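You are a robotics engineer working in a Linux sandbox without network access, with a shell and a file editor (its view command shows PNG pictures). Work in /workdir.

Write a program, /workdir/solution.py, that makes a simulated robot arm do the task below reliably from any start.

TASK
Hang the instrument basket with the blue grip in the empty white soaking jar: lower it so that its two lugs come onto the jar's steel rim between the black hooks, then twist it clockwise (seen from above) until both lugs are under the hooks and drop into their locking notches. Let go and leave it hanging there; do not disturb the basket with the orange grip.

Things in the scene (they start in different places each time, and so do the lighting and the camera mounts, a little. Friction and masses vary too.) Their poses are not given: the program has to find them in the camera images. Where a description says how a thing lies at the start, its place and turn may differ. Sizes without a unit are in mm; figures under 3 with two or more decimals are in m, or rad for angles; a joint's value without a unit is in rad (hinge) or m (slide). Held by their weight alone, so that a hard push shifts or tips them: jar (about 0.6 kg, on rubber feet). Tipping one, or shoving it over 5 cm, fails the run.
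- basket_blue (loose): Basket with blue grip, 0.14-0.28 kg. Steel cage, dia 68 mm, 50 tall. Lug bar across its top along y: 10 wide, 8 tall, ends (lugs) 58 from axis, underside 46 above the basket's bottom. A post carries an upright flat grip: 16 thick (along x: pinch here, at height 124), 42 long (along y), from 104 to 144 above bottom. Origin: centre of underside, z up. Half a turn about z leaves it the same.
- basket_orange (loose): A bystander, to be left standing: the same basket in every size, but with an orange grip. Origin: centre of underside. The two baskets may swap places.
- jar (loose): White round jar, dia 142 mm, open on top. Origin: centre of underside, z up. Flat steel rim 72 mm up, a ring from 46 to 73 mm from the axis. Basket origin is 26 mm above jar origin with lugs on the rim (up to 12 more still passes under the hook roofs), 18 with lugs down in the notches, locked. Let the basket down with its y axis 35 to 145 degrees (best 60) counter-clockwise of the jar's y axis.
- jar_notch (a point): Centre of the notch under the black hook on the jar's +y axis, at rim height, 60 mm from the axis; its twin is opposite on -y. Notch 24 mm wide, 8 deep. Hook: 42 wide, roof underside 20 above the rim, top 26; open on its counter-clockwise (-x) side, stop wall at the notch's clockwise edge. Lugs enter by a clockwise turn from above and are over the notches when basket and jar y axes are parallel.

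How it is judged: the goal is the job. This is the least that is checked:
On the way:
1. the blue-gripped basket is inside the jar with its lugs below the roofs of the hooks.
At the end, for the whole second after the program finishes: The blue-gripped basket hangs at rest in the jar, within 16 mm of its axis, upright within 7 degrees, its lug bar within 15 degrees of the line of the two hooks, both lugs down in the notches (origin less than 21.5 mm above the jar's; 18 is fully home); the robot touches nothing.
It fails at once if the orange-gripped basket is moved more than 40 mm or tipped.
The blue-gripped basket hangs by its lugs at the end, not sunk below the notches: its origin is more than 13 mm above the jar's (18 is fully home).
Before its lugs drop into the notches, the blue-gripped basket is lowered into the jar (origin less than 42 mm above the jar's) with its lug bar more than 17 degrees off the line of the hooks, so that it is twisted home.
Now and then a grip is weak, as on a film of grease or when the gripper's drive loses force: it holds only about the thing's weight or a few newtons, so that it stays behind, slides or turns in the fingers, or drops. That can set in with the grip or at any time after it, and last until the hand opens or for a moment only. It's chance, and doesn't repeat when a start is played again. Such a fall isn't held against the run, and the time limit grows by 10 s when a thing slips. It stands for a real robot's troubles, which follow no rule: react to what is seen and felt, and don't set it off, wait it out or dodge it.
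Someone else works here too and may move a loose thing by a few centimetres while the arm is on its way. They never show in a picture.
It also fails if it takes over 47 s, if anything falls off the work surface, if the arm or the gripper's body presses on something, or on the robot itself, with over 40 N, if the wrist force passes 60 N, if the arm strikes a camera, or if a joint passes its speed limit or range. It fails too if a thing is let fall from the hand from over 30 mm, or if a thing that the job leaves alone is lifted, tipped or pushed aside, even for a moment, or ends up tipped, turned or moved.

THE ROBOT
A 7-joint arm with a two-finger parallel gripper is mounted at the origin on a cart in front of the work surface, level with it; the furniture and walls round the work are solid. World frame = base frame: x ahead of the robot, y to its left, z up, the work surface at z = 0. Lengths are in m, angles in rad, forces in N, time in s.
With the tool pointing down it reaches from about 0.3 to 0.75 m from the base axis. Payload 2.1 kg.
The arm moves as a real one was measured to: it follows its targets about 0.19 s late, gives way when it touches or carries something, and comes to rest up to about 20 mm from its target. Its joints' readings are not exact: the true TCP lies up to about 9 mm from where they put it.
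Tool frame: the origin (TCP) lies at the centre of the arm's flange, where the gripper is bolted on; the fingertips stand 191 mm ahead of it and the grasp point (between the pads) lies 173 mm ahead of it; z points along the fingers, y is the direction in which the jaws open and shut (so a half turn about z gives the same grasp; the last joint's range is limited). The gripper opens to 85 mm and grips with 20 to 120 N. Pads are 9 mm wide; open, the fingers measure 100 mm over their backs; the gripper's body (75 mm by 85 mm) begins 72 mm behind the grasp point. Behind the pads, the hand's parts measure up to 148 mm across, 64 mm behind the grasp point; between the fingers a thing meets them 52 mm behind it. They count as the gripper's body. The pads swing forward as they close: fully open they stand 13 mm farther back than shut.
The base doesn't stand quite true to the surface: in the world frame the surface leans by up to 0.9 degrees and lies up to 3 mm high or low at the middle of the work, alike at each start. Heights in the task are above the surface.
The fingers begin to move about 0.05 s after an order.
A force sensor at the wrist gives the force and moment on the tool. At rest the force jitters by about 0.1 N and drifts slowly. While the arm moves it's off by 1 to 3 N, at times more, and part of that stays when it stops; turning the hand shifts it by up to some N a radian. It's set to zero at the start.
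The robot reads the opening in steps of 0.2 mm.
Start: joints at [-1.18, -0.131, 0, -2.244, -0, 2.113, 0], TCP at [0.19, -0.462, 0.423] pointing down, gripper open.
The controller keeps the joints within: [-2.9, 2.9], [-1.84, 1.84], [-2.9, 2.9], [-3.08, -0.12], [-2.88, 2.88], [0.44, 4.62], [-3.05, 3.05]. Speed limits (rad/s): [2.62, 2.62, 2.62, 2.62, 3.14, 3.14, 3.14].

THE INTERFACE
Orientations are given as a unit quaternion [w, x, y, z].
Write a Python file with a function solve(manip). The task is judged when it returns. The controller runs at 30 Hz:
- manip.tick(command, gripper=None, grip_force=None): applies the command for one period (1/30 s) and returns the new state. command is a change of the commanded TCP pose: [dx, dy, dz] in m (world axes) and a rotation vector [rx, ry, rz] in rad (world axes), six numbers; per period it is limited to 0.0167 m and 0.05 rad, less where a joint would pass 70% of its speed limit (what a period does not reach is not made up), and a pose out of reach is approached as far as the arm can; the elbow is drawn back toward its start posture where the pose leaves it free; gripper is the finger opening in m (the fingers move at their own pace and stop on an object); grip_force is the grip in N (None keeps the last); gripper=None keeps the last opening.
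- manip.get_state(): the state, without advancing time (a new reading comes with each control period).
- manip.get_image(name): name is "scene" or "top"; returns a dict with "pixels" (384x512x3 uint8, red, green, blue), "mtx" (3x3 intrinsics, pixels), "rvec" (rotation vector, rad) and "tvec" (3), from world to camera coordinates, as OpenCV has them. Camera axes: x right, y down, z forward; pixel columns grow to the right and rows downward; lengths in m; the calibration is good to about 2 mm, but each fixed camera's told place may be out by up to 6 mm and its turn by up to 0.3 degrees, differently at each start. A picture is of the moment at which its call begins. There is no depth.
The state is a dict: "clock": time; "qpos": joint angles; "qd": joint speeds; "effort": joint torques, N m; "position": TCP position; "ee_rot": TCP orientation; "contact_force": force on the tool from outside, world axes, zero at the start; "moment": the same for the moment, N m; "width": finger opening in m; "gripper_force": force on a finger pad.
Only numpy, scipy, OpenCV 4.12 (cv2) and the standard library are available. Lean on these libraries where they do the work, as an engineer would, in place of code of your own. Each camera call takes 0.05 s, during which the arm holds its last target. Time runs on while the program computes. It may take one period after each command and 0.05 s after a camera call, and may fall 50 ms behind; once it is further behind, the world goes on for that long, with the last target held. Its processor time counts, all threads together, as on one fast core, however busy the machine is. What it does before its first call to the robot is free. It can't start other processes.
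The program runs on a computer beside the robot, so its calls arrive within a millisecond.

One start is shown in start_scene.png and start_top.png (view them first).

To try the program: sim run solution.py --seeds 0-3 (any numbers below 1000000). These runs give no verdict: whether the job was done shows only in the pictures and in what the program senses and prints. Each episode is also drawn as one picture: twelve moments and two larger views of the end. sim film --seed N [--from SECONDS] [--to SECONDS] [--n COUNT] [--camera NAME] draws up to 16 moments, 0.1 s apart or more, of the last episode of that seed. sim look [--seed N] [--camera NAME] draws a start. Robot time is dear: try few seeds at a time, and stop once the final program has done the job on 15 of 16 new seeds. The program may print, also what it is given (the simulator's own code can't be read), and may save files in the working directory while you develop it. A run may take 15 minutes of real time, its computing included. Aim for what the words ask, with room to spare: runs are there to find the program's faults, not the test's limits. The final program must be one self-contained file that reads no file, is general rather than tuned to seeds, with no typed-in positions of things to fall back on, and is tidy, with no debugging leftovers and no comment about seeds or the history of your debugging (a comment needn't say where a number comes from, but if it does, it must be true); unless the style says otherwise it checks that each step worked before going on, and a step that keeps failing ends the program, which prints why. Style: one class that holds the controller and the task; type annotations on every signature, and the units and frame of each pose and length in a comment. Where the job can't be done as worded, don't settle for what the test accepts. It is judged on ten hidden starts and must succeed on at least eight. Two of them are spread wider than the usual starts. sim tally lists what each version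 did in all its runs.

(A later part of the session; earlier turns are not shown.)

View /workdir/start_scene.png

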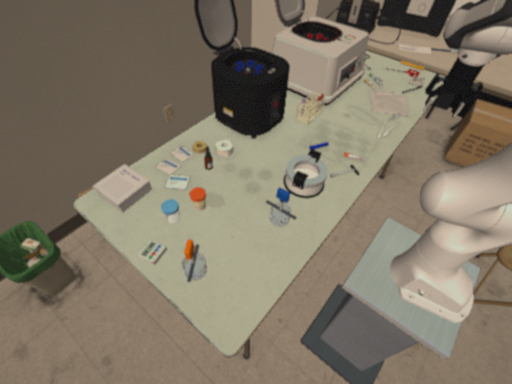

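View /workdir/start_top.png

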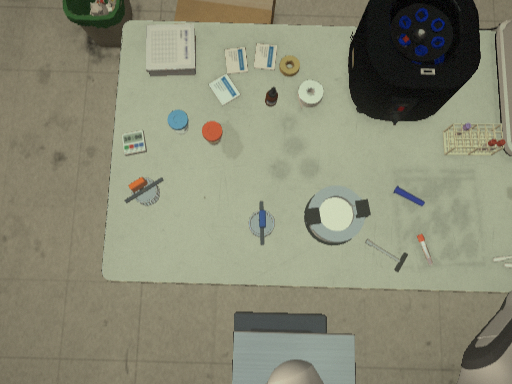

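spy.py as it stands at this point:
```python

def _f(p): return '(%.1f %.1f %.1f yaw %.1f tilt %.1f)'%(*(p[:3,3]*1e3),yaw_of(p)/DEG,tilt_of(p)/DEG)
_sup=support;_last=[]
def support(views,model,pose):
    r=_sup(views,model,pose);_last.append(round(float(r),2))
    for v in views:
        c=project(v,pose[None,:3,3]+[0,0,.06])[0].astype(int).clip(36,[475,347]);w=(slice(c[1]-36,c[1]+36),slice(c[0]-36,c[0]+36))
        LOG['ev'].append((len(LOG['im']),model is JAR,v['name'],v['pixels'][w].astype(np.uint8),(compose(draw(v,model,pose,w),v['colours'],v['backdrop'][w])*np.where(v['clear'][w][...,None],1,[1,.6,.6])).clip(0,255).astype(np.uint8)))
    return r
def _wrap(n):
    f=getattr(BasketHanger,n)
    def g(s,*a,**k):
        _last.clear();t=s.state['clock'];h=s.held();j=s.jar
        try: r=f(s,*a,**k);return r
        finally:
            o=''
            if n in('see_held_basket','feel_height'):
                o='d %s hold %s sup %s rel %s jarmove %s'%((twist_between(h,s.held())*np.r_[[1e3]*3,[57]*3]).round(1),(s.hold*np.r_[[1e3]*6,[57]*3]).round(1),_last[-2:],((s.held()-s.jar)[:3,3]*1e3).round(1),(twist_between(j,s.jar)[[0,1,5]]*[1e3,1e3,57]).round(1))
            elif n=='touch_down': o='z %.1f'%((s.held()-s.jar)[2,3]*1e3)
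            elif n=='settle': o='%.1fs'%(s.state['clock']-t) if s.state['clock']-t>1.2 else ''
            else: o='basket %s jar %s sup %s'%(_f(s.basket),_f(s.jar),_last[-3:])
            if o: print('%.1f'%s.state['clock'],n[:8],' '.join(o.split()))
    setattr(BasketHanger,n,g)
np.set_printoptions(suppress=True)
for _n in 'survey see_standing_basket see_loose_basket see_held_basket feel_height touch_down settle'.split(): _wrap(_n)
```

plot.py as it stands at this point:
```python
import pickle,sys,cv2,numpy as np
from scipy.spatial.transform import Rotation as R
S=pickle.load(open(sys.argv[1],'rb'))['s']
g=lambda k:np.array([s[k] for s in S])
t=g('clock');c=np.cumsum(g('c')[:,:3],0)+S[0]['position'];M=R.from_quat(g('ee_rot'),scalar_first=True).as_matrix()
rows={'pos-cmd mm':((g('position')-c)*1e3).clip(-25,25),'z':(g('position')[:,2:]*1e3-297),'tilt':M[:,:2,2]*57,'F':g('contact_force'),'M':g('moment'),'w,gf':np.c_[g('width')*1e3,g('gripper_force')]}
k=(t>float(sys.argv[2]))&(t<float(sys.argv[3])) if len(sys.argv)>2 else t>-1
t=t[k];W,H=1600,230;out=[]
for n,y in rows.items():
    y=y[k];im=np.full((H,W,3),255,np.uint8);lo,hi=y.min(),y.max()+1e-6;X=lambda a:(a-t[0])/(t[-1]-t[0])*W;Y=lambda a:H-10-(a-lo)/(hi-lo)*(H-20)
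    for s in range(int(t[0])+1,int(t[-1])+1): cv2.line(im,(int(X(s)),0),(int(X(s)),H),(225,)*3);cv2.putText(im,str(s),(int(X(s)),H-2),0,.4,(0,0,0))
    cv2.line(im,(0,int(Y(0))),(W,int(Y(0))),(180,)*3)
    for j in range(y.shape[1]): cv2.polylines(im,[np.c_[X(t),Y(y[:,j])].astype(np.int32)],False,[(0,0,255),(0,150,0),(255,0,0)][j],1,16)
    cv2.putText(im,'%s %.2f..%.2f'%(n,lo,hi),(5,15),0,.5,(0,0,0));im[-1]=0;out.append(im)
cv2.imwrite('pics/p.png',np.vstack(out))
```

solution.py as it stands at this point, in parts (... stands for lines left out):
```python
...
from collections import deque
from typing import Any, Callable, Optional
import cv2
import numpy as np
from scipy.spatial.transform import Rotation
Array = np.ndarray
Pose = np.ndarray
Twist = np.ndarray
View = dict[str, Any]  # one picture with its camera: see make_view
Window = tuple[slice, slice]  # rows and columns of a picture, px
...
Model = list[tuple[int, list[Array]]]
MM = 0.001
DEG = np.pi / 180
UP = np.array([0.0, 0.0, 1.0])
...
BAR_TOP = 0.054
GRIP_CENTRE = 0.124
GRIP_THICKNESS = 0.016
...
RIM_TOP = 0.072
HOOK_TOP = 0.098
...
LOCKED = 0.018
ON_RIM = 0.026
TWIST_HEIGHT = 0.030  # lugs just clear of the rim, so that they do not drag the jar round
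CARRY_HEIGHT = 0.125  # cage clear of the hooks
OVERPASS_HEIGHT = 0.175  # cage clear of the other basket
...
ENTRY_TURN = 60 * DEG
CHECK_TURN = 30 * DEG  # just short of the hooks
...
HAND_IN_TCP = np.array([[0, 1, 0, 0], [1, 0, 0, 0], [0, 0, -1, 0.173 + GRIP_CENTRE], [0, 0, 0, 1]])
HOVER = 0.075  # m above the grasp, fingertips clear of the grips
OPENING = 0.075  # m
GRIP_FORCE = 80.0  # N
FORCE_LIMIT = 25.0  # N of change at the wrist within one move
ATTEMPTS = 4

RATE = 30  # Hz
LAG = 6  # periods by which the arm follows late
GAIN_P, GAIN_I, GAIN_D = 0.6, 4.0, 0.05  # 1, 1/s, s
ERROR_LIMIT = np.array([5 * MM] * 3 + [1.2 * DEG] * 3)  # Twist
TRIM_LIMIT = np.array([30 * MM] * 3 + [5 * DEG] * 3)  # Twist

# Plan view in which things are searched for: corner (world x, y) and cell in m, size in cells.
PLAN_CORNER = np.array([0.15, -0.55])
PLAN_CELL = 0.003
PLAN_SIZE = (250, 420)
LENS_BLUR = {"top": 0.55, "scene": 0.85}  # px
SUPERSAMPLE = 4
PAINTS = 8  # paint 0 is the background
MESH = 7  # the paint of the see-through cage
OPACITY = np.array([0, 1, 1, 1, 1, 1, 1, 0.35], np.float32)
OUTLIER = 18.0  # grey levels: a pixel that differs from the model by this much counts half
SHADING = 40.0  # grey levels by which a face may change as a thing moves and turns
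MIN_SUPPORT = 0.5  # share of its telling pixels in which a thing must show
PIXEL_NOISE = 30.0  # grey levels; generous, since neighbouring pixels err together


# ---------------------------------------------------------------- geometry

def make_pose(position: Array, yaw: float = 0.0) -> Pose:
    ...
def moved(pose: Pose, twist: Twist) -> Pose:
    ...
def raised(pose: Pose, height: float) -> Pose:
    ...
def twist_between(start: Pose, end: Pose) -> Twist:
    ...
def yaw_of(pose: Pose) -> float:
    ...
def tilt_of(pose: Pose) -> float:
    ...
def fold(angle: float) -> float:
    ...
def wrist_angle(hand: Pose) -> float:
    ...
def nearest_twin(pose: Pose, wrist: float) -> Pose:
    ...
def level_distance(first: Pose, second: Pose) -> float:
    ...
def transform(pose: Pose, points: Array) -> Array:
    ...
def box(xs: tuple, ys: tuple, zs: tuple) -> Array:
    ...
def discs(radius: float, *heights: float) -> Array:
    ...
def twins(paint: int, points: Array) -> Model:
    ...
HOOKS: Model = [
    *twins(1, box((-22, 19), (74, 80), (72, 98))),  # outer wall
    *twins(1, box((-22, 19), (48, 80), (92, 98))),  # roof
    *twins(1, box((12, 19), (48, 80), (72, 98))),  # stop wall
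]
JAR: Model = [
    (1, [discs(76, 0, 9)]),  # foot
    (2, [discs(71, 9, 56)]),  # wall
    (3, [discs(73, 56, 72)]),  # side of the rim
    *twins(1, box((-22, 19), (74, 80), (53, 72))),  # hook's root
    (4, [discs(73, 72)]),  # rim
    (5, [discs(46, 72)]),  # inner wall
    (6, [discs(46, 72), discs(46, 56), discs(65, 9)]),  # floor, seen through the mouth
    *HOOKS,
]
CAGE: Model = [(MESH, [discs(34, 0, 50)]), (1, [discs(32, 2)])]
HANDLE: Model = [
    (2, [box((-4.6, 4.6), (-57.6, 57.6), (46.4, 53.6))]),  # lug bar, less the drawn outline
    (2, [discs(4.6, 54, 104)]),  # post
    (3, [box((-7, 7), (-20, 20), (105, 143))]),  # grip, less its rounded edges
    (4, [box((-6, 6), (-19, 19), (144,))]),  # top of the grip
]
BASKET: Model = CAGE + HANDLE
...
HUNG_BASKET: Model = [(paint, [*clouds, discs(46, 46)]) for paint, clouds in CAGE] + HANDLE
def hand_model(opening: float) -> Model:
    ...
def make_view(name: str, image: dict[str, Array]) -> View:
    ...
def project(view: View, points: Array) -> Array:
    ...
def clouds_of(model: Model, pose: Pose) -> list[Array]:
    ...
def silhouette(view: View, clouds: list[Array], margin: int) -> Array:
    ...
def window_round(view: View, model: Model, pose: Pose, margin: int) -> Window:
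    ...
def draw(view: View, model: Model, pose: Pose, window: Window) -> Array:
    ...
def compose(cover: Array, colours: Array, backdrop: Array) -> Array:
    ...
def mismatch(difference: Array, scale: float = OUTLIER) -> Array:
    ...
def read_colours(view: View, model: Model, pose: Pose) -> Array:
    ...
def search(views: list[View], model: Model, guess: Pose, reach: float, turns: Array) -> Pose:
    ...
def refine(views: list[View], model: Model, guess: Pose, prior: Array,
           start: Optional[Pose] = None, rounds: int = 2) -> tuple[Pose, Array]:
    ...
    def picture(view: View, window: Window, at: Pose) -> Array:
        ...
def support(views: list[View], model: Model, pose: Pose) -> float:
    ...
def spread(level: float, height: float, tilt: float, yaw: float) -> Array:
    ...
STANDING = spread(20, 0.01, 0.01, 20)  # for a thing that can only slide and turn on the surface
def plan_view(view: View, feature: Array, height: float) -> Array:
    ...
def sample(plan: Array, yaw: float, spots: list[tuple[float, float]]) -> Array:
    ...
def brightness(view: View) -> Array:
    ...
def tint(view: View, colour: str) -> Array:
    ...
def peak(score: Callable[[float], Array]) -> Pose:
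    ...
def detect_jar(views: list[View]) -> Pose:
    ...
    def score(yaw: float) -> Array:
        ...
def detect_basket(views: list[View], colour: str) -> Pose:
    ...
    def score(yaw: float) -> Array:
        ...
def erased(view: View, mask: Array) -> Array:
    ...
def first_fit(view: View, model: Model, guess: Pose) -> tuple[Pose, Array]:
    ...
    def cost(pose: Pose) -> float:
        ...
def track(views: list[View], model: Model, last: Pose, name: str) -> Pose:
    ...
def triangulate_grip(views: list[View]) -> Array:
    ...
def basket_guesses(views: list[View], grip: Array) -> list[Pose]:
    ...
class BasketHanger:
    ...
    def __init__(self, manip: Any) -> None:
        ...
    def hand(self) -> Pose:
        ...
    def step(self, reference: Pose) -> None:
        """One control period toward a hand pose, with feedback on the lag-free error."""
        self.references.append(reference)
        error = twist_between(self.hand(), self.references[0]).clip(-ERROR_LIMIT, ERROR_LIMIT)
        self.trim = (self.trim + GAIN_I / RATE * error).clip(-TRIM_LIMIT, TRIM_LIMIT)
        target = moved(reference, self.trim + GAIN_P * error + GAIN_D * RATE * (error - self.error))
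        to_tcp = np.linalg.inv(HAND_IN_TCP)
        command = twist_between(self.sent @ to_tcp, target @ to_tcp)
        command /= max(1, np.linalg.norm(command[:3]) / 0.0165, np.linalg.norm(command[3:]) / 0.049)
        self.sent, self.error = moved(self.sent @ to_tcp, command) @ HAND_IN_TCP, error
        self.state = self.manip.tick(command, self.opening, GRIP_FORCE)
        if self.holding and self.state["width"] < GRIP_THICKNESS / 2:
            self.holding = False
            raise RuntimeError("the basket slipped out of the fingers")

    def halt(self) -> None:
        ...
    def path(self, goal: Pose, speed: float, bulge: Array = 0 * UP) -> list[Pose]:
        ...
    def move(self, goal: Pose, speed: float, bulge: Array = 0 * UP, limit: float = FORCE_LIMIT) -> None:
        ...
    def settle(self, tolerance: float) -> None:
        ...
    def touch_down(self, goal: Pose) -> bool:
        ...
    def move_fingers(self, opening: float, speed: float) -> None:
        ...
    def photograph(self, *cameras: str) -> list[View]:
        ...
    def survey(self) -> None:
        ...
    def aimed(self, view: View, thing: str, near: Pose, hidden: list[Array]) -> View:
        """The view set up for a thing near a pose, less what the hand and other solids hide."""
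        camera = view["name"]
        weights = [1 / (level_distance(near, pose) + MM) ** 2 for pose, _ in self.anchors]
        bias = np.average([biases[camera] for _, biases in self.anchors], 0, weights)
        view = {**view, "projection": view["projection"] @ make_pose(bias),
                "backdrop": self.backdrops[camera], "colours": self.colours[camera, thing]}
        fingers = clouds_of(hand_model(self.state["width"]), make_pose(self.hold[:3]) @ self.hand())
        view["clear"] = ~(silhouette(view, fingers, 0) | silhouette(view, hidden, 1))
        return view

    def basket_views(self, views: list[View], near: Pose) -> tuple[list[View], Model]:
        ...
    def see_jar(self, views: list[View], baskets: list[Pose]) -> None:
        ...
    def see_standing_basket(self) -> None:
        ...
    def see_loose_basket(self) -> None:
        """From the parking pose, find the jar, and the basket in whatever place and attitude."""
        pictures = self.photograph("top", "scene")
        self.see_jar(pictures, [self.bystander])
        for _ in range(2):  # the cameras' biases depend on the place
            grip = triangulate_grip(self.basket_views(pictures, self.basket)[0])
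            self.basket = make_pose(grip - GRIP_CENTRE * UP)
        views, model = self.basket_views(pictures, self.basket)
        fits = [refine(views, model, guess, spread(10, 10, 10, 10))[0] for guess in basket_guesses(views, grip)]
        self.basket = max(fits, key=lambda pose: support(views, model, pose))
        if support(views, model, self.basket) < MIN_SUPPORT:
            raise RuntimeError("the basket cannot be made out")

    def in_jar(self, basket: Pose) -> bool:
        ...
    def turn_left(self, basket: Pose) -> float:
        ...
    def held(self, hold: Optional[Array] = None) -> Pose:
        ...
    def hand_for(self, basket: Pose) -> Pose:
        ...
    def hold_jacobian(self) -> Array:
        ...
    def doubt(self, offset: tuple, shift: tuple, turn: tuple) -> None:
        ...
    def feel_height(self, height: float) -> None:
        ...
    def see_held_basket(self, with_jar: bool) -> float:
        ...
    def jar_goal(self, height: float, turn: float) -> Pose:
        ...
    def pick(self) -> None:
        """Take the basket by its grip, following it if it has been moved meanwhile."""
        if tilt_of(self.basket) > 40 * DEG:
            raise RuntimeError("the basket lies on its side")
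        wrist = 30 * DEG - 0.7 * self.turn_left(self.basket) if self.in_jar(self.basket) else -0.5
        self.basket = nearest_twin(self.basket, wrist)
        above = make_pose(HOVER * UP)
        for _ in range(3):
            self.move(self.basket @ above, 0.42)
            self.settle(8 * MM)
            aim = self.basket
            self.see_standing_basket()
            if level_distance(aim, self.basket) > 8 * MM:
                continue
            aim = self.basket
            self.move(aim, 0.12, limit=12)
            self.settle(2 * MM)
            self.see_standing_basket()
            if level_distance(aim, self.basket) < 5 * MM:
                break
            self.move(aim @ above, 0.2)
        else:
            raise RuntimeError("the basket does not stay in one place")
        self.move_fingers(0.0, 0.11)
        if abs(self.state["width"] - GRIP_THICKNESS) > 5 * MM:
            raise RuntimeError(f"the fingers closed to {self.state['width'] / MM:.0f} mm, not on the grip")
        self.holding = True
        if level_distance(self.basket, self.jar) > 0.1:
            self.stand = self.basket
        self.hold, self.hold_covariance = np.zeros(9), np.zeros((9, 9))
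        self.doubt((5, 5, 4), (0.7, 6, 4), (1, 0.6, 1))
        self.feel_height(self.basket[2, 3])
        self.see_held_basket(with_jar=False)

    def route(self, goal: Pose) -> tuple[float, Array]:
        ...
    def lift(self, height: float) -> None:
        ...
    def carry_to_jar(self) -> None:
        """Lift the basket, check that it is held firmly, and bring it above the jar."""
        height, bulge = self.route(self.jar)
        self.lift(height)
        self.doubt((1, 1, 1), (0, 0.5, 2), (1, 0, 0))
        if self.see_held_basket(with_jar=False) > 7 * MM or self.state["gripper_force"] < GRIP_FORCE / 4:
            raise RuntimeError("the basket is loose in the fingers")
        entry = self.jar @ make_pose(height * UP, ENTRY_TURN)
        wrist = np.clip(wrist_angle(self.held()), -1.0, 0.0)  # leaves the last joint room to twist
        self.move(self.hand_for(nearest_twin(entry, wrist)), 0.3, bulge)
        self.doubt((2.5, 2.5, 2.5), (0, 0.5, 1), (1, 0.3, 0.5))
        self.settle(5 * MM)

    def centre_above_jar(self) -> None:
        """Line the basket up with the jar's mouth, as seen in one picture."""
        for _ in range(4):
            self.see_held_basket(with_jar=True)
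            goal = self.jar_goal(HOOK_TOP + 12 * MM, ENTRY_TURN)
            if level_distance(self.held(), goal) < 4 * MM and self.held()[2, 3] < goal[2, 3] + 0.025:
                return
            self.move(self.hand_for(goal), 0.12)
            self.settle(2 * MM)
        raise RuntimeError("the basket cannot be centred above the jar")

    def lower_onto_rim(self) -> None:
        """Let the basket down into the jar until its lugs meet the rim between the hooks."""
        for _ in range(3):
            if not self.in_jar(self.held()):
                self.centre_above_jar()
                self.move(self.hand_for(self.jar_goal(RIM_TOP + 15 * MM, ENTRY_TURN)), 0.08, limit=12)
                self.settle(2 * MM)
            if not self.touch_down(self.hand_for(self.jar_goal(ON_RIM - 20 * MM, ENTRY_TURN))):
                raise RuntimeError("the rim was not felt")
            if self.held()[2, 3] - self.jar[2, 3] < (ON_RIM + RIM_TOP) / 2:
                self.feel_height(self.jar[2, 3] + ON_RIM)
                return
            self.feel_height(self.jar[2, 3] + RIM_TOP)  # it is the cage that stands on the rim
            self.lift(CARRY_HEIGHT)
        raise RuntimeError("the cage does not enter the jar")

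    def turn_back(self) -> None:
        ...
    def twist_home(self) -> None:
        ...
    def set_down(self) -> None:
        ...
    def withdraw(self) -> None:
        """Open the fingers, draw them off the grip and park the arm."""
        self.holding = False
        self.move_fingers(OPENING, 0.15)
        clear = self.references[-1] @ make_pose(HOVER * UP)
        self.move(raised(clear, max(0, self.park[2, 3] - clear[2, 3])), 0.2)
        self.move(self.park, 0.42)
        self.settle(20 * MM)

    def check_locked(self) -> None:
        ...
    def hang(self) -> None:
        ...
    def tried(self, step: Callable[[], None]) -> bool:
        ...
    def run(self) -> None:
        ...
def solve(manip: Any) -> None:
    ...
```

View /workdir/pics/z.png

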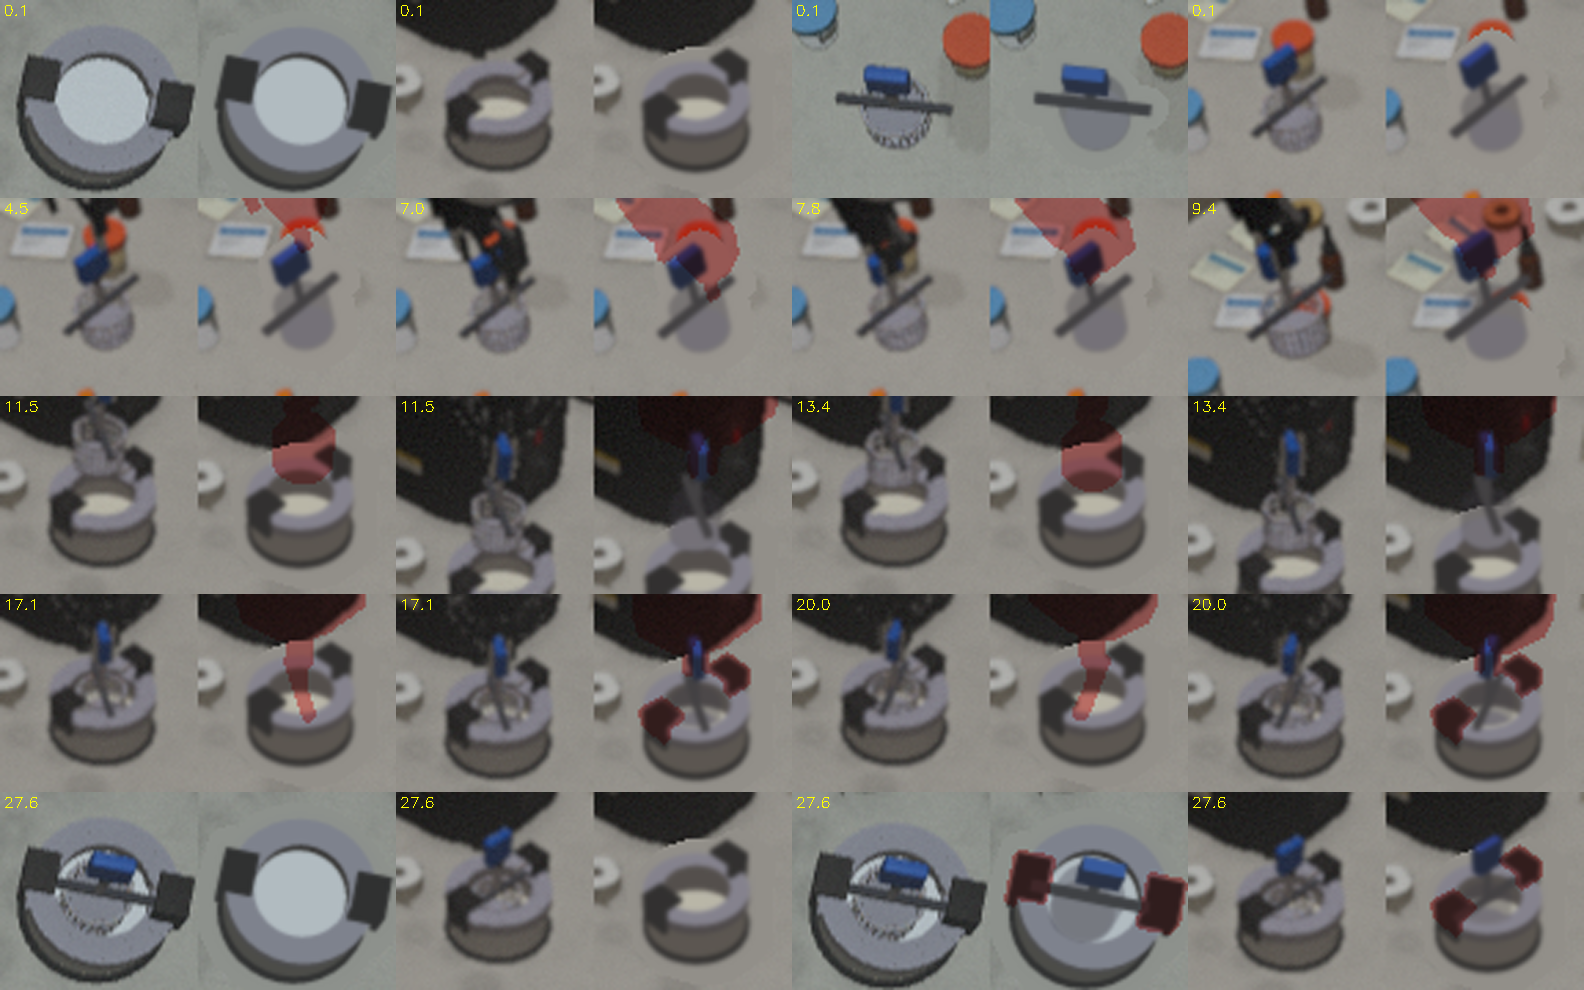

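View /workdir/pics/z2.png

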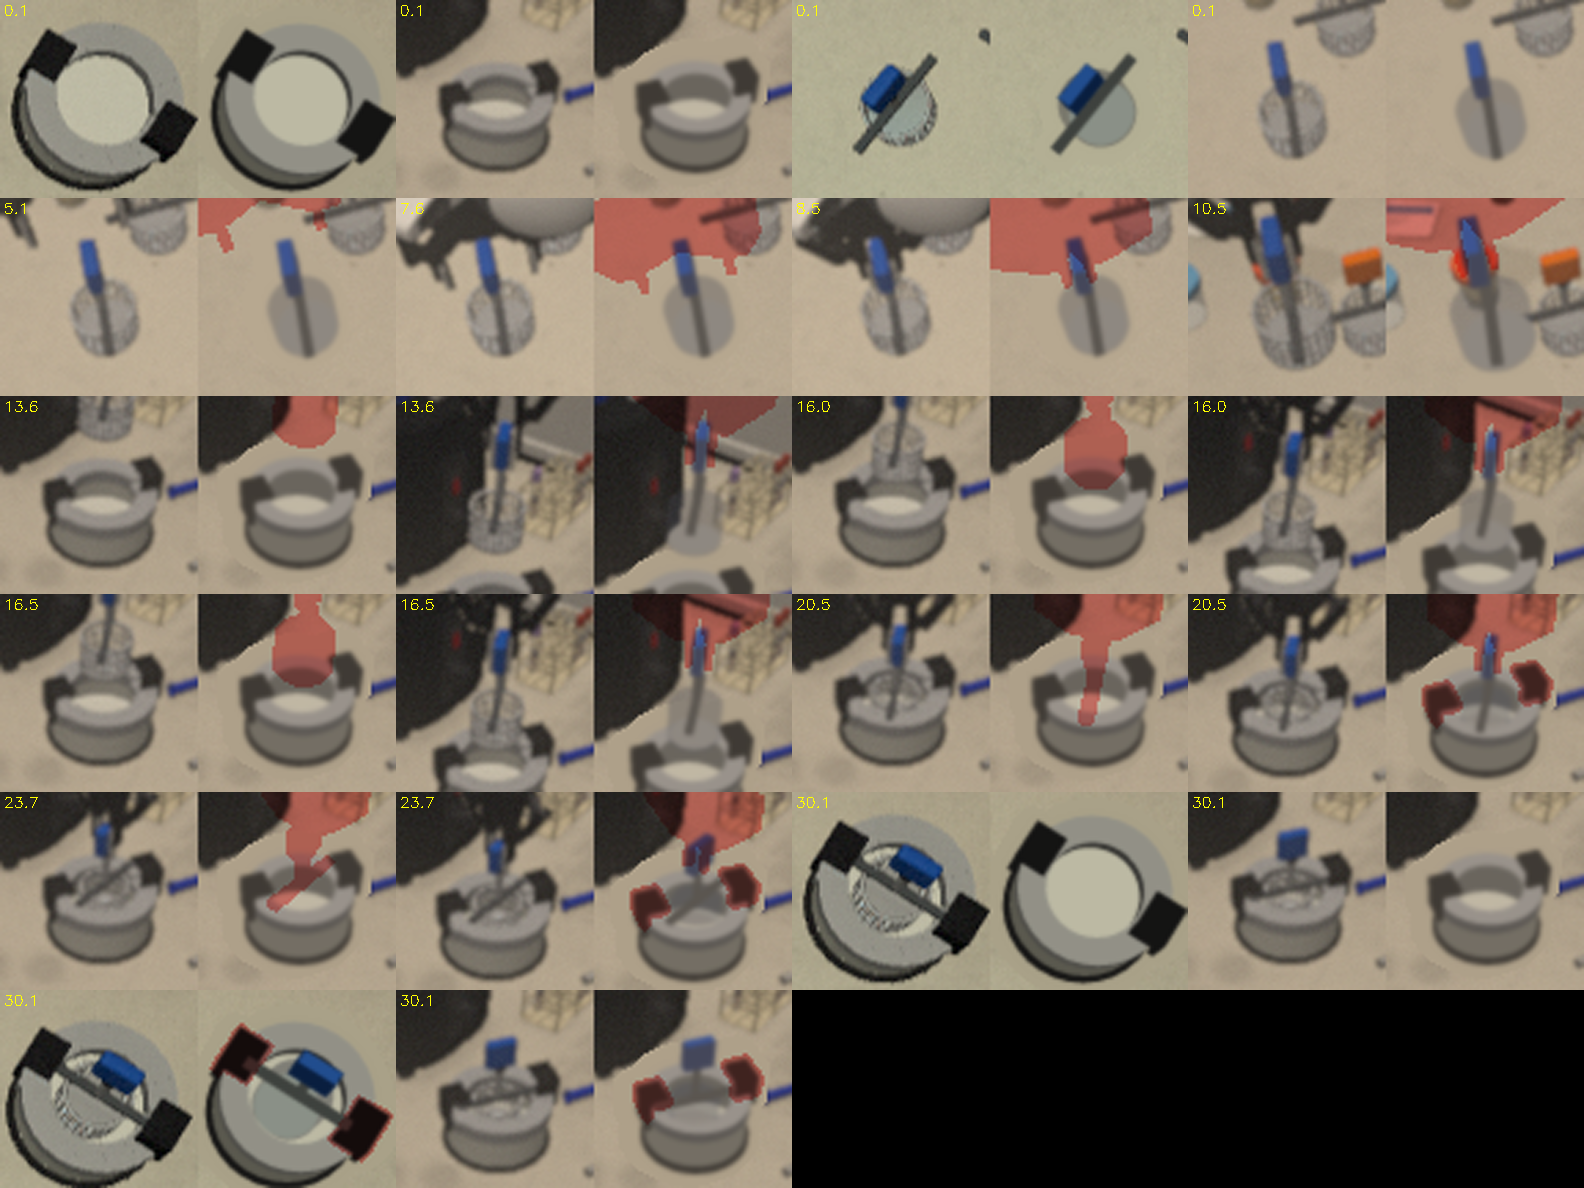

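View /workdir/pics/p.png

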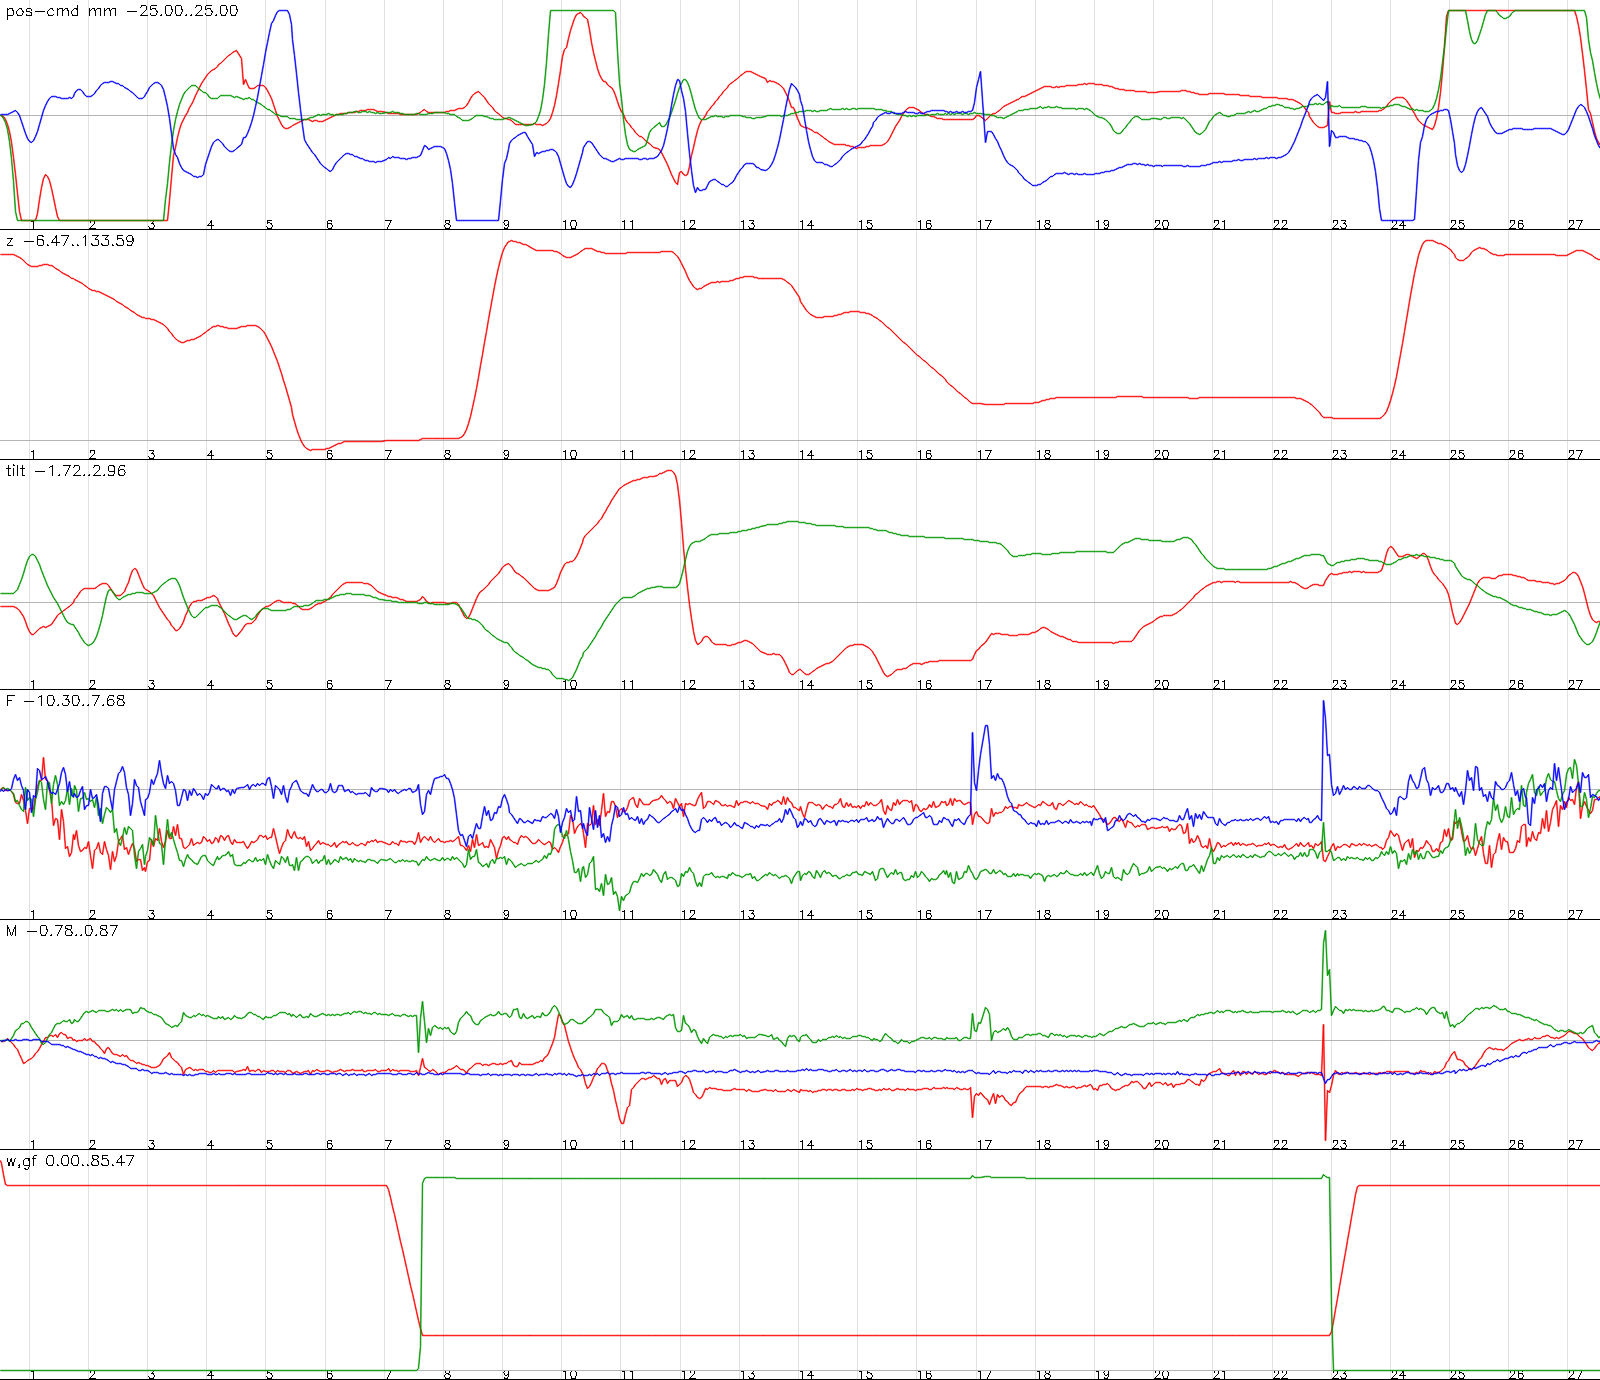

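```bash
cd /workdir; cat > ed.py <<'E'
def edit(*pairs):
    s=open('solution.py').read()
    for a,b in pairs:
        assert s.count(a)==1,(s.count(a),a)
        s=s.replace(a,b)
    open('solution.py','w').write(s)
E
python3 - <<'E'
from ed import edit
edit(('1, 0.35]','1, 0.5]'),
('LAG = 6  # periods by which the arm follows late','LAG = 7  # periods of history: the arm has just reached the oldest pose in it\nINERTIA = 0.012  # s^2: lead per unit of acceleration, against overshoot'),
('''        target = moved(reference, self.trim + GAIN_P * error + GAIN_D * RATE * (error - self.error))
''','''        feedback = self.trim + GAIN_P * error + GAIN_D * RATE * (error - self.error)
        acceleration = (reference - 2 * self.references[-2] + self.references[-3])[:3, 3] * RATE ** 2
        target = make_pose(INERTIA * acceleration) @ moved(reference, feedback)
'''),
('''        view["clear"] = ~(silhouette(view, fingers, 0) | silhouette(view, hidden, 1))
''','''        not_hand = (tint(view, "blue") > BLUE) | (mismatch(view["pixels"] - view["backdrop"]) < 0.2)
        view["clear"] = (not_hand | ~silhouette(view, fingers, 0)) & ~silhouette(view, hidden, 1)
'''),
('> 0.22)','> BLUE)'),('< 0.22)','< BLUE)'),
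('MIN_SUPPORT = ','BLUE = 0.22  # least tint of the blue grip\nMIN_SUPPORT = '),
('(0.7, 6, 4), (1, 0.6, 1))','(0.7, 6, 4), (0.6, 0.5, 1))'),
('(0, 0.5, 2), (1, 0, 0))','(0, 0.5, 1.5), (0.4, 0, 0))'),
('(0, 0.5, 1), (1, 0.3, 0.5))','(0, 0.5, 1), (0.5, 0.2, 0.5))'),
('''                self.move(self.hand_for(self.jar_goal(RIM_TOP + 15 * MM, ENTRY_TURN)), 0.08, limit=12)
                self.settle(2 * MM)
''',''),
('''        self.move(self.park, 0.42)
''','''        unturned = wrist_angle(self.park) - np.clip(wrist_angle(clear), -1.0, 1.0)
        self.move(self.park @ make_pose(0 * UP, unturned), 0.42)
'''),
('< 4 * MM and self.held()[2, 3] < goal[2, 3] + 0.025','< 3 * MM and self.held()[2, 3] < goal[2, 3] + 0.025'),
('''        self.basket = max(fits, key=lambda pose: support(views, model, pose))
        if support(views, model, self.basket) < MIN_SUPPORT:
            raise RuntimeError("the basket cannot be made out")
''','''        best = max(fits, key=lambda pose: support(views, model, pose))
        if support(views, model, best) < MIN_SUPPORT:
            raise RuntimeError("the basket cannot be made out")
        for _ in range(2):  # its faces are lit differently now
            views = [{**view, "colours": read_colours(view, model, best)} for view in views]
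            best = refine(views, model, best, spread(10, 10, 10, 10), rounds=1)[0]
        self.basket = best
'''))
E
cat > t2.py <<'E'
import pickle,sys,time
from solution import *
cv2.setNumThreads(1)
class F:
    def __init__(s,L): s.q=L['im'][:2]+L['im'][-2:]
    def get_state(s): return s.q[0][1]
    def get_image(s,n): return s.q.pop(0)[2]
for f in sys.argv[1:]:
    h=BasketHanger(F(pickle.load(open(f,'rb'))));h.survey();t=time.process_time();h.tried(h.see_loose_basket);print(round(time.process_time()-t,2),end=' ');h.tried(h.check_locked)
E
OMP_NUM_THREADS=1 python3 t2.py data/r_882*; sed -i "s/^np.set_print/_st=BasketHanger.step\ndef _s(s,r):\n    try: _st(s,r)\n    finally: LOG['s'][-1]['e']=twist_between(s.references[1],s.hand())\nBasketHanger.step=_s\nnp.set_print/" spy.py; sed -i "s/'pos-cmd mm':((g('position')-c)\*1e3).clip(-25,25)/'err mm':(g('e')[:,:3]*1e3).clip(-12,12)/" plot.py; sh d.sh 1-4
```

```text
0.35 The basket is locked: 19.2 mm above the jar's origin, 4.2 mm off its axis, turned 0.4 deg, tilted 0.7 deg.
0.15 The basket is locked: 15.4 mm above the jar's origin, 4.2 mm off its axis, turned 0.1 deg, tilted 0.5 deg.
seed 1: stopped at 47.00 s: out of time (47.0 s, 0.83 s of it while the program computed)
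  peaks (forces smoothed over 0.04 s; joint_speed as a share of its limit): {'wrist_N': 22.94, 'joint_speed': 0.55}
  printed:
    0.0 survey basket (598.0 396.8 -0.0 yaw 81.3 tilt 0.0) jar (629.7 1.7 -0.0 yaw 30.4 tilt 0.0) sup [0.98, 0.96, 0.99]
    4.3 see_stan basket (598.0 396.8 -0.0 yaw -99.5 tilt 0.0) jar (629.7 1.7 -0.0 yaw 30.4 tilt 0.0) sup [0.98, 0.98]
    6.3 see_stan basket (599.4 396.6 -0.0 yaw -99.3 tilt 0.0) jar (629.7 1.7 -0.0 yaw 30.4 tilt 0.0) sup [0.98, 0.98]
    7.2 feel_hei d [-0. 0. -0.4 -0. 0. 0. ] hold [ 0. 0. -0.2 0. -0. -0.2 -0. -0. 0. ] sup [] rel [-30. 396.4 0. ] jarmove [0. 0. 0.]
    7.2 see_held d [ 0.9 4.6 -0.1 0.5 0.3 0.4] hold [ 1. 3.6 -0.3 -0.1 0.6 -0.3 -0.4 0.4 0.3] sup [0.98] rel [-29.1 401. -0.1] jarmove [0. 0. 0.]
    8.5 see_held d [ 0.4 1. -1.5 0.1 -0.1 -0.2] hold [ 1.2 4.4 -0.8 -0.1 0.6 -1.1 -0.3 0.5 0.2] sup [0.98] rel [-29.6 401.3 126.1] jarmove [0. 0. 0.]
    10.5 see_held d [ 7.3 -0.3 1.2 -0.1 -2.7 -0.6] hold [ 2.9 4.3 0. -0. 0.4 -1. 2.4 0.5 -0.5] sup [0.99, 0.88] rel [ 4.8 -2.6 126.2] jarmove [ 0.3 -0.1 0.8]
    11.9 see_held d [ 0.8 -0.6 -1.9 -0. -0. -0.1] hold [ 1.4 3.7 -1.1 -0. 2.7 -1.7 2.4 0.4 -0.5] sup [0.99, 0.83] rel [ 1.6 1.2 108.5] jarmove [ 0.1 -0.1 0.1]
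    15.0 touch_do z 19.2
    15.0 feel_hei d [-4.2 5.2 5.7 -0.1 -0.1 -0.2] hold [-3.1 9.1 3.2 -0.1 2.8 -0.2 2.5 0.3 -0.7] sup [] rel [-2. 4.9 25. ] jarmove [0. 0. 0.]
    15.0 see_held d [-0.8 -0.1 0.1 0.1 0.2 0.9] hold [-3.3 8.6 3.3 -0.1 2.6 -0.3 2.3 0.4 0.1] sup [1.0, 0.95] rel [-3.1 5.4 25.1] jarmove [ 0.3 -0.6 -0.3]
    17.3 see_held d [-1.4 -1.8 0.1 0.2 0.3 0. ] hold [-7.6 8.5 3.5 0. 6.7 -0.2 2. 0.5 0.2] sup [1.0, 0.91] rel [-1.3 -3.1 30.3] jarmove [-0.1 -0. -0. ]
    19.5 touch_do z 16.7
    23.2 see_loos basket (628.1 8.6 25.6 yaw 30.5 tilt 1.9) jar (629.8 1.5 -0.0 yaw 30.4 tilt 0.0) sup [0.96, 0.89, 0.96]
    23.2 s: the basket is not locked: 25.6 mm above the jar's origin, 7.4 mm off its axis, turned 0.1 deg, tilted 1.9 deg.
    26.8 settle 1.2s
    26.8 see_stan basket (626.8 10.1 25.6 yaw -148.9 tilt 1.9) jar (629.8 1.5 -0.0 yaw 30.4 tilt 0.0) sup [0.93, 0.93]
    28.9 see_stan basket (625.5 11.9 25.6 yaw -149.0 tilt 1.9) jar (629.8 1.5 -0.0 yaw 30.4 tilt 0.0) sup [0.95, 0.95]
    29.8 feel_hei d [ 0. -0. -0.1 -0. -0. -0. ] hold [ 0. 0. -0. 0. 0. -0. 0. -0. 0.] sup [] rel [-1.1 8.7 25.6] jarmove [0. 0. 0.]
    29.8 see_held d [-3.8 2.1 0. -0.3 0.3 -0.2] hold [-2. 0.7 -0.1 0. -2.3 -0.1 0.1 -0.4 -0.2] sup [0.94] rel [-5. 10.8 25.6] jarmove [0. 0. 0.]
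    34.4 settle 2.0s
    34.8 touch_do z 32.9
    34.8 feel_hei d [ 1. -4.7 -4.1 0. 0.3 0. ] hold [ 1.6 -4.1 -2.4 -0. -4.3 -1.9 -0.2 -0.4 -0.2] sup [] rel [ 1.1 -5. 28.8] jarmove [0. 0. 0.]
    34.8 see_held d [10.2 12. -6.9 0.8 0.7 -1.8] hold [-4.6 6. -2.4 0. 13.7 -8.8 -0.9 0.4 -2. ] sup [0.97, 0.96] rel [ 7.2 4.5 21.9] jarmove [4. 2.5 0.7]
    37.4 settle 1.7s
    39.5 see_held d [-0.6 1. 0.6 0.3 0.3 -0.3] hold [-4.6 6.4 -2.4 -0. 13.9 -8.2 -1.3 0.5 -2.3] sup [1.0, 0.96] rel [-3.4 -3.7 30.9] jarmove [2.2 3.8 0.4]
    41.8 touch_do z 16.5
    45.5 see_loos basket (634.4 9.4 24.8 yaw 32.4 tilt 1.3) jar (635.7 8.6 0.0 yaw 31.2 tilt 0.0) sup [0.96, 0.88, 0.96]
    45.5 s: the basket is not locked: 24.8 mm above the jar's origin, 1.5 mm off its axis, turned 1.2 deg, tilted 1.3 deg.
    data/r_88527359.pkl
seed 2: ran (47.67 s, 1.18 s of it while the program computed)
  peaks (forces smoothed over 0.04 s; joint_speed as a share of its limit): {'wrist_N': 6.81, 'joint_speed': 0.44}; upsets: ['basket_blue was moved 19 mm at 3.5 s']
  printed:
    0.0 survey basket (573.1 405.3 -0.0 yaw 19.2 tilt 0.0) jar (487.1 -86.1 0.0 yaw -28.9 tilt 0.0) sup [0.96, 0.92, 0.95]
    4.8 see_stan basket (589.8 395.7 -0.0 yaw 18.8 tilt 0.0) jar (487.1 -86.1 0.0 yaw -28.9 tilt 0.0) sup [0.56, 0.97]
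    5.5 see_stan basket (589.9 396.0 -0.0 yaw 18.8 tilt 0.0) jar (487.1 -86.1 0.0 yaw -28.9 tilt 0.0) sup [0.99, 0.99]
    6.8 see_stan basket (589.7 395.1 -0.0 yaw 17.9 tilt 0.0) jar (487.1 -86.1 0.0 yaw -28.9 tilt 0.0) sup [0.97, 0.97]
    7.6 feel_hei d [-0. 0. 2.2 0. -0. 0. ] hold [ 0. 0. 1.1 0. 0. 1.1 0. -0. 0. ] sup [] rel [104.1 483.3 -0. ] jarmove [0. 0. 0.]
    7.6 see_held d [-3.5 -0.1 0.2 0.9 1.5 0.3] hold [-0.6 -1. 1.2 -0. -1.1 1.2 1.3 1.1 0.3] sup [0.99] rel [100.6 483.2 0.2] jarmove [0. 0. 0.]
    9.0 see_held d [-2.4 2.3 2. 0.4 0.5 0.3] hold [-1.7 0.1 1.6 -0. -0.9 2.7 1.9 1.5 0.6] sup [0.99] rel [ 97.7 485.3 128.9] jarmove [0. 0. 0.]
    12.7 see_held d [ 3.1 4.5 -1.5 0.6 -0.5 -0. ] hold [-0.4 4.5 0.4 0. -2.2 2.4 2.1 0.7 0.5] sup [0.95, 0.96] rel [ 0.5 2.4 123.3] jarmove [0.3 0. 0.6]
    16.2 touch_do z 19.4
    16.2 feel_hei d [-3.2 5.7 5.9 -0.2 -0.1 0.1] hold [-3.6 10.3 4.6 0.1 -2. 4.1 1.9 0.8 0.6] sup [] rel [-2. 6.1 25.3] jarmove [0. 0. 0.]
    16.2 see_held d [ 0.3 -0.8 0. 0.3 0.1 -0.3] hold [-3.2 8.9 4.7 0.1 -2. 4. 2.2 0.7 0.3] sup [0.89, 0.89] rel [-1.2 5.3 25.4] jarmove [-0.5 0. 0.3]
    18.8 see_held d [-2. -1.6 0.3 0.1 -0.1 0.6] hold [-6. 12.2 5. 0.4 -7.1 3.8 2.3 0.5 0.9] sup [0.89, 0.93] rel [-2.2 -1.5 31. ] jarmove [ 0.3 -0.1 -0.3]
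    21.1 touch_do z 18.8
    24.5 see_loos basket (490.3 -89.3 14.4 yaw 150.2 tilt 1.1) jar (487.1 -86.0 -0.0 yaw -28.7 tilt 0.0) sup [0.96, 0.93, 0.96]
    24.5 s: the basket is not locked: 14.4 mm above the jar's origin, 4.6 mm off its axis, turned -1.1 deg, tilted 1.1 deg.
    27.8 see_stan basket (489.4 -91.0 14.4 yaw 150.9 tilt 1.1) jar (487.1 -86.0 -0.0 yaw -28.7 tilt 0.0) sup [0.92, 0.92]
    30.8 settle 1.9s
    30.8 see_stan basket (489.8 -92.0 14.4 yaw 151.1 tilt 1.1) jar (487.1 -86.0 -0.0 yaw -28.7 tilt 0.0) sup [0.93, 0.93]
    31.7 feel_hei d [-0. -0. -1.1 -0. 0. -0. ] hold [ 0. 0. -0.6 0. 0. -0.6 0. -0. 0. ] sup [] rel [ 2.2 -6.6 14.4] jarmove [0. 0. 0.]
    31.7 see_held d [-6.3 3.1 -0.1 0.5 0.2 0.4] hold [-5.4 2.5 -0.6 0.1 0.6 -0.6 -0.3 -0.4 0.4] sup [0.9] rel [-4.1 -3.5 14.3] jarmove [0. 0. 0.]
    34.3 settle 1.6s
    36.7 touch_do z 22.1
    36.7 feel_hei d [ 0.1 1.9 2.3 -0. -0. -0. ] hold [-6. 5.5 0.7 0.1 1.8 0.4 -0.3 -0.4 0.4] sup [] rel [ 0.5 1.8 24.4] jarmove [0. 0. 0.]
    36.7 see_held d [ 2.7 3. -0.3 0.5 -0.1 -0.6] hold [-5.6 9.4 0.3 -0.8 4.5 0.4 -0.6 -0.1 -0.2] sup [0.89, 0.94] rel [ 4.2 4.4 24.1] jarmove [-1. 0.3 0.6]
    40.4 settle 1.3s
    40.4 see_held d [-0.4 0.8 -0.1 0.2 0.1 0.5] hold [-5.9 9.7 0.2 -0.8 4.6 0.4 -0.8 -0.2 0.3] sup [0.89, 0.91] rel [-1.2 1.3 30.9] jarmove [ 0.2 -0.2 -0.3]
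    42.4 touch_do z 17.4
    45.8 see_loos basket (491.3 -84.9 14.7 yaw 150.4 tilt 1.0) jar (486.3 -85.6 -0.0 yaw -29.0 tilt 0.0) sup [0.96, 0.83, 0.96]
    The basket is locked: 14.7 mm above the jar's origin, 5.0 mm off its axis, turned -0.5 deg, tilted 1.0 deg.
    data/r_88536356.pkl
seed 3: stopped at 47.00 s: out of time (47.0 s, 0.87 s of it while the program computed)
  peaks (forces smoothed over 0.04 s; joint_speed as a share of its limit): {'wrist_N': 5.88, 'joint_speed': 0.38}; upsets: ['basket_blue was moved 25 mm at 3.2 s']
  printed:
    0.0 survey basket (462.7 452.4 -0.0 yaw 31.0 tilt 0.0) jar (553.5 -31.9 0.0 yaw 4.9 tilt 0.0) sup [0.99, 0.95, 0.99]
    5.0 see_stan basket (450.0 473.9 -0.0 yaw 31.7 tilt 0.0) jar (553.5 -31.9 0.0 yaw 4.9 tilt 0.0) sup [0.54, 0.84]
    5.7 see_stan basket (449.9 473.4 -0.0 yaw 31.3 tilt 0.0) jar (553.5 -31.9 0.0 yaw 4.9 tilt 0.0) sup [0.81, 0.81]
    7.0 see_stan basket (451.0 471.6 -0.0 yaw 30.4 tilt 0.0) jar (553.5 -31.9 0.0 yaw 4.9 tilt 0.0) sup [0.87, 0.87]
    7.9 feel_hei d [-0. -0. 2.1 0. -0. 0. ] hold [ 0. 0. 1. 0. 0. 1. 0. -0. 0.] sup [] rel [-102.5 506.7 -0. ] jarmove [0. 0. 0.]
    7.9 see_held d [-3.6 -4.6 -0.4 0.1 0.4 -0.1] hold [-3.4 -3.3 0.8 -0.1 -1.5 0.9 0.3 0.3 -0.1] sup [0.9] rel [-106.1 502.1 -0.4] jarmove [0. 0. 0.]
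    9.3 see_held d [ 1.3 2.7 -3.5 0.5 0.6 1.2] hold [-0.9 -1.6 -0.4 -0.1 -1.7 -1.3 1. 0.6 1.1] sup [0.87] rel [-105. 504.6 123.5] jarmove [0. 0. 0.]
    12.2 see_held d [ 5.7 -7.4 -1.1 0.8 1. -1.3] hold [ 1.6 -7.8 -0.5 0.1 4.4 -2.2 -0.2 0.9 -0.2] sup [1.0, 0.94] rel [ 3.4 -7.9 124.1] jarmove [ 0.3 -0.1 0.3]
    13.3 see_held d [-1.6 0.8 0.6 0.2 0.3 -0.4] hold [ 1.2 -7.8 -0.9 0.1 3.8 -1.2 -0.6 0.9 -0.7] sup [0.99, 0.9] rel [ -3.1 0.5 110. ] jarmove [-0.1 0.1 0.1]
    13.9 see_held d [ 0.4 -1. -1.5 0.3 0.3 -0.3] hold [ 1.5 -9. -1. 0.1 4.5 -2.6 -1. 1.1 -1. ] sup [1.0, 0.92] rel [ -1.3 -0.5 108.9] jarmove [ 0. -0. -0.1]
    15.9 touch_do z 59.4
    15.9 feel_hei d [-6.2 9.8 10.4 -0.7 -0.4 1. ] hold [-1. -0.3 -0.6 -0.1 -0.4 7.5 -0.3 0.6 -0. ] sup [] rel [-4.8 8.2 69.8] jarmove [0. 0. 0.]
    16.8 see_held d [-0.5 0.1 -0.1 0.2 0.2 -0.8] hold [-1.1 -0.5 -0.6 -0.1 -0.4 7.4 -0.6 0.7 -0.8] sup [0.99, 0.92] rel [ -4.3 6.2 125.3] jarmove [ 0. -0. 0.]
    17.9 see_held d [-0.2 -0.2 -0.1 0.1 0.1 -0.2] hold [-1.2 -0.9 -0.6 -0.1 -0.3 7.3 -0.7 0.7 -1. ] sup [1.0, 0.87] rel [ 0.2 0.4 108.2] jarmove [-0. 0.1 0. ]
    21.0 touch_do z 22.9
    21.0 feel_hei d [-0.9 1.5 1.8 -0.1 -0.1 -0. ] hold [-1.7 0.5 0. -0.2 -0.9 8.5 -0.6 0.7 -1. ] sup [] rel [-0.3 1.2 24.7] jarmove [0. 0. 0.]
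    21.0 see_held d [-1.6 -0.6 -0.1 0.1 0.5 0.5] hold [-2.3 -0.4 -0.2 -0.2 -0.9 8.6 -1.1 0.6 -0.5] sup [0.99, 0.98] rel [-1.4 0.8 24.7] jarmove [-0.4 -0.2 0.7]
    23.2 settle 1.7s
    25.4 see_held d [-1.6 0.2 -0.4 -0.1 0.2 0.8] hold [-3.7 0.9 -0.5 0.2 -0.1 8.6 -1.1 0.4 0.3] sup [0.99, 0.99] rel [-2.7 -0.2 30.4] jarmove [ 0.3 -0.1 -0.3]
    28.1 touch_do z 17.1
    31.7 see_loos basket (555.9 -29.7 13.9 yaw 5.6 tilt 1.0) jar (553.5 -32.0 -0.0 yaw 5.3 tilt 0.0) sup [0.95, 0.86, 0.95]
    31.7 s: the basket is not locked: 13.9 mm above the jar's origin, 3.2 mm off its axis, turned 0.3 deg, tilted 1.0 deg.
    35.2 settle 1.2s
    35.2 see_stan basket (554.9 -31.7 13.9 yaw -173.6 tilt 1.0) jar (553.5 -32.0 -0.0 yaw 5.3 tilt 0.0) sup [0.99, 0.99]
    38.4 settle 2.0s
    38.4 see_stan basket (555.2 -32.5 13.9 yaw -174.3 tilt 1.0) jar (553.5 -32.0 -0.0 yaw 5.3 tilt 0.0) sup [1.0, 1.0]
    39.3 feel_hei d [ 0. -0. -0.4 -0. 0. -0. ] hold [ 0. 0. -0.2 0. 0. -0.2 0. -0. 0. ] sup [] rel [ 0.2 0.3 13.9] jarmove [0. 0. 0.]
    39.3 see_held d [-2.5 -3.4 -0. -0.2 0.6 -0.5] hold [-1.3 -1.3 -0.2 0. 1.6 -0.2 0.2 -0.7 -0.5] sup [0.98] rel [-2.3 -3.1 13.9] jarmove [0. 0. 0.]
    43.9 touch_do z 21.9
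    43.9 feel_hei d [-1.4 1.7 2.4 0. -0.1 -0.1] hold [-2.6 0.3 1.2 0. 1.4 0.9 0.2 -0.6 -0.6] sup [] rel [-0.2 2.4 24.3] jarmove [0. 0. 0.]
    43.9 see_held d [-1.5 2.3 -0. 0.5 0.4 -0.7] hold [-3.6 1.3 1.1 -0.3 1.7 0.8 -0.3 -0.3 -1.2] sup [0.99, 0.97] rel [-1.5 4.7 24.3] jarmove [-0.2 -0.1 0.5]
    45.9 settle 1.5s
    data/r_88528275.pkl
seed 4: ran (26.55 s, 0.78 s of it while the program computed)
  peaks (forces smoothed over 0.04 s; joint_speed as a share of its limit): {'wrist_N': 9.93, 'joint_speed': 0.47}
  printed:
    0.0 survey basket (537.4 396.9 -0.0 yaw -33.9 tilt 0.0) jar (589.1 -66.6 -0.0 yaw -29.9 tilt 0.0) sup [1.0, 0.96, 1.0]
    4.3 see_stan basket (537.6 397.0 -0.0 yaw -33.8 tilt 0.0) jar (589.1 -66.6 -0.0 yaw -29.9 tilt 0.0) sup [0.99, 0.99]
    6.6 see_stan basket (537.7 397.1 -0.0 yaw -33.7 tilt 0.0) jar (589.1 -66.6 -0.0 yaw -29.9 tilt 0.0) sup [0.97, 0.97]
    7.5 feel_hei d [-0. -0. -0.6 -0. 0. -0. ] hold [ 0. 0. -0.3 -0. -0. -0.3 -0. 0. 0. ] sup [] rel [-49.5 464.4 0. ] jarmove [0. 0. 0.]
    7.5 see_held d [-7.7 3.7 -0.3 0.4 0.6 -0. ] hold [-5.8 3.3 -0.5 -0.1 -0.7 -0.4 0. 0.8 -0. ] sup [0.98] rel [-57.2 468.1 -0.3] jarmove [0. 0. 0.]
    8.9 see_held d [-0.2 2.7 1.3 0.6 0.3 0.3] hold [-5.5 4.5 -0.1 -0.1 -0.5 0.5 0.4 1.3 0.3] sup [0.98] rel [-57.8 470.5 128.2] jarmove [0. 0. 0.]
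    11.7 see_held d [-0.3 -3.4 3.6 -1.1 0.1 -0.1] hold [-6.1 4. 2.6 -0.2 0.2 1.4 1.3 0.7 0.2] sup [1.0, 1.0] rel [ -4.4 -2.9 127.8] jarmove [0. 0.1 0.1]
    13.3 see_held d [ 0.2 -1.7 -0.9 -0.4 0. -0.3] hold [-6. 3.5 1.9 -0.3 0.5 1.2 1.6 0.5 -0.2] sup [1.0, 1.0] rel [ 1.2 -1.7 107.9] jarmove [-0. 0. 0.]
    16.3 touch_do z 23.7
    16.3 feel_hei d [-1.4 1.9 2.1 -0.1 -0.1 -0. ] hold [-6.8 4.8 3.5 -0.1 -0.6 1.7 1.7 0.5 -0.2] sup [] rel [-0. 1.1 25.8] jarmove [0. 0. 0.]
    16.3 see_held d [-2.4 -0.1 -0. -0. 0.3 -0.6] hold [-8.4 4.5 3.2 -0.1 -0.9 1.9 1.6 0.2 -0.8] sup [0.94, 0.97] rel [-2.2 0.8 25.7] jarmove [-0.2 0.2 -0.1]
    19.0 see_held d [-1.9 0.2 -0.1 0.1 0.2 -0.1] hold [-9.8 6.4 3. -0. 1. 2.1 1.5 0. -0.9] sup [0.94, 0.97] rel [-3.1 -0.4 30.3] jarmove [0.1 0.1 0.2]
    21.2 touch_do z 17.2
    24.8 see_loos basket (588.9 -65.2 16.5 yaw 150.7 tilt 0.4) jar (589.1 -66.5 -0.0 yaw -29.6 tilt 0.0) sup [0.96, 0.94, 0.96]
    The basket is locked: 16.5 mm above the jar's origin, 1.3 mm off its axis, turned 0.3 deg, tilted 0.4 deg.
    data/r_88505923.pkl
seed 1 drawn, picture: /workdir/pics/film_20_1.png
seed 2 drawn, picture: /workdir/pics/film_20_2.png
seed 3 drawn, picture: /workdir/pics/film_20_3.png
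seed 4 drawn, picture: /workdir/pics/film_20_4.png
4 run
```

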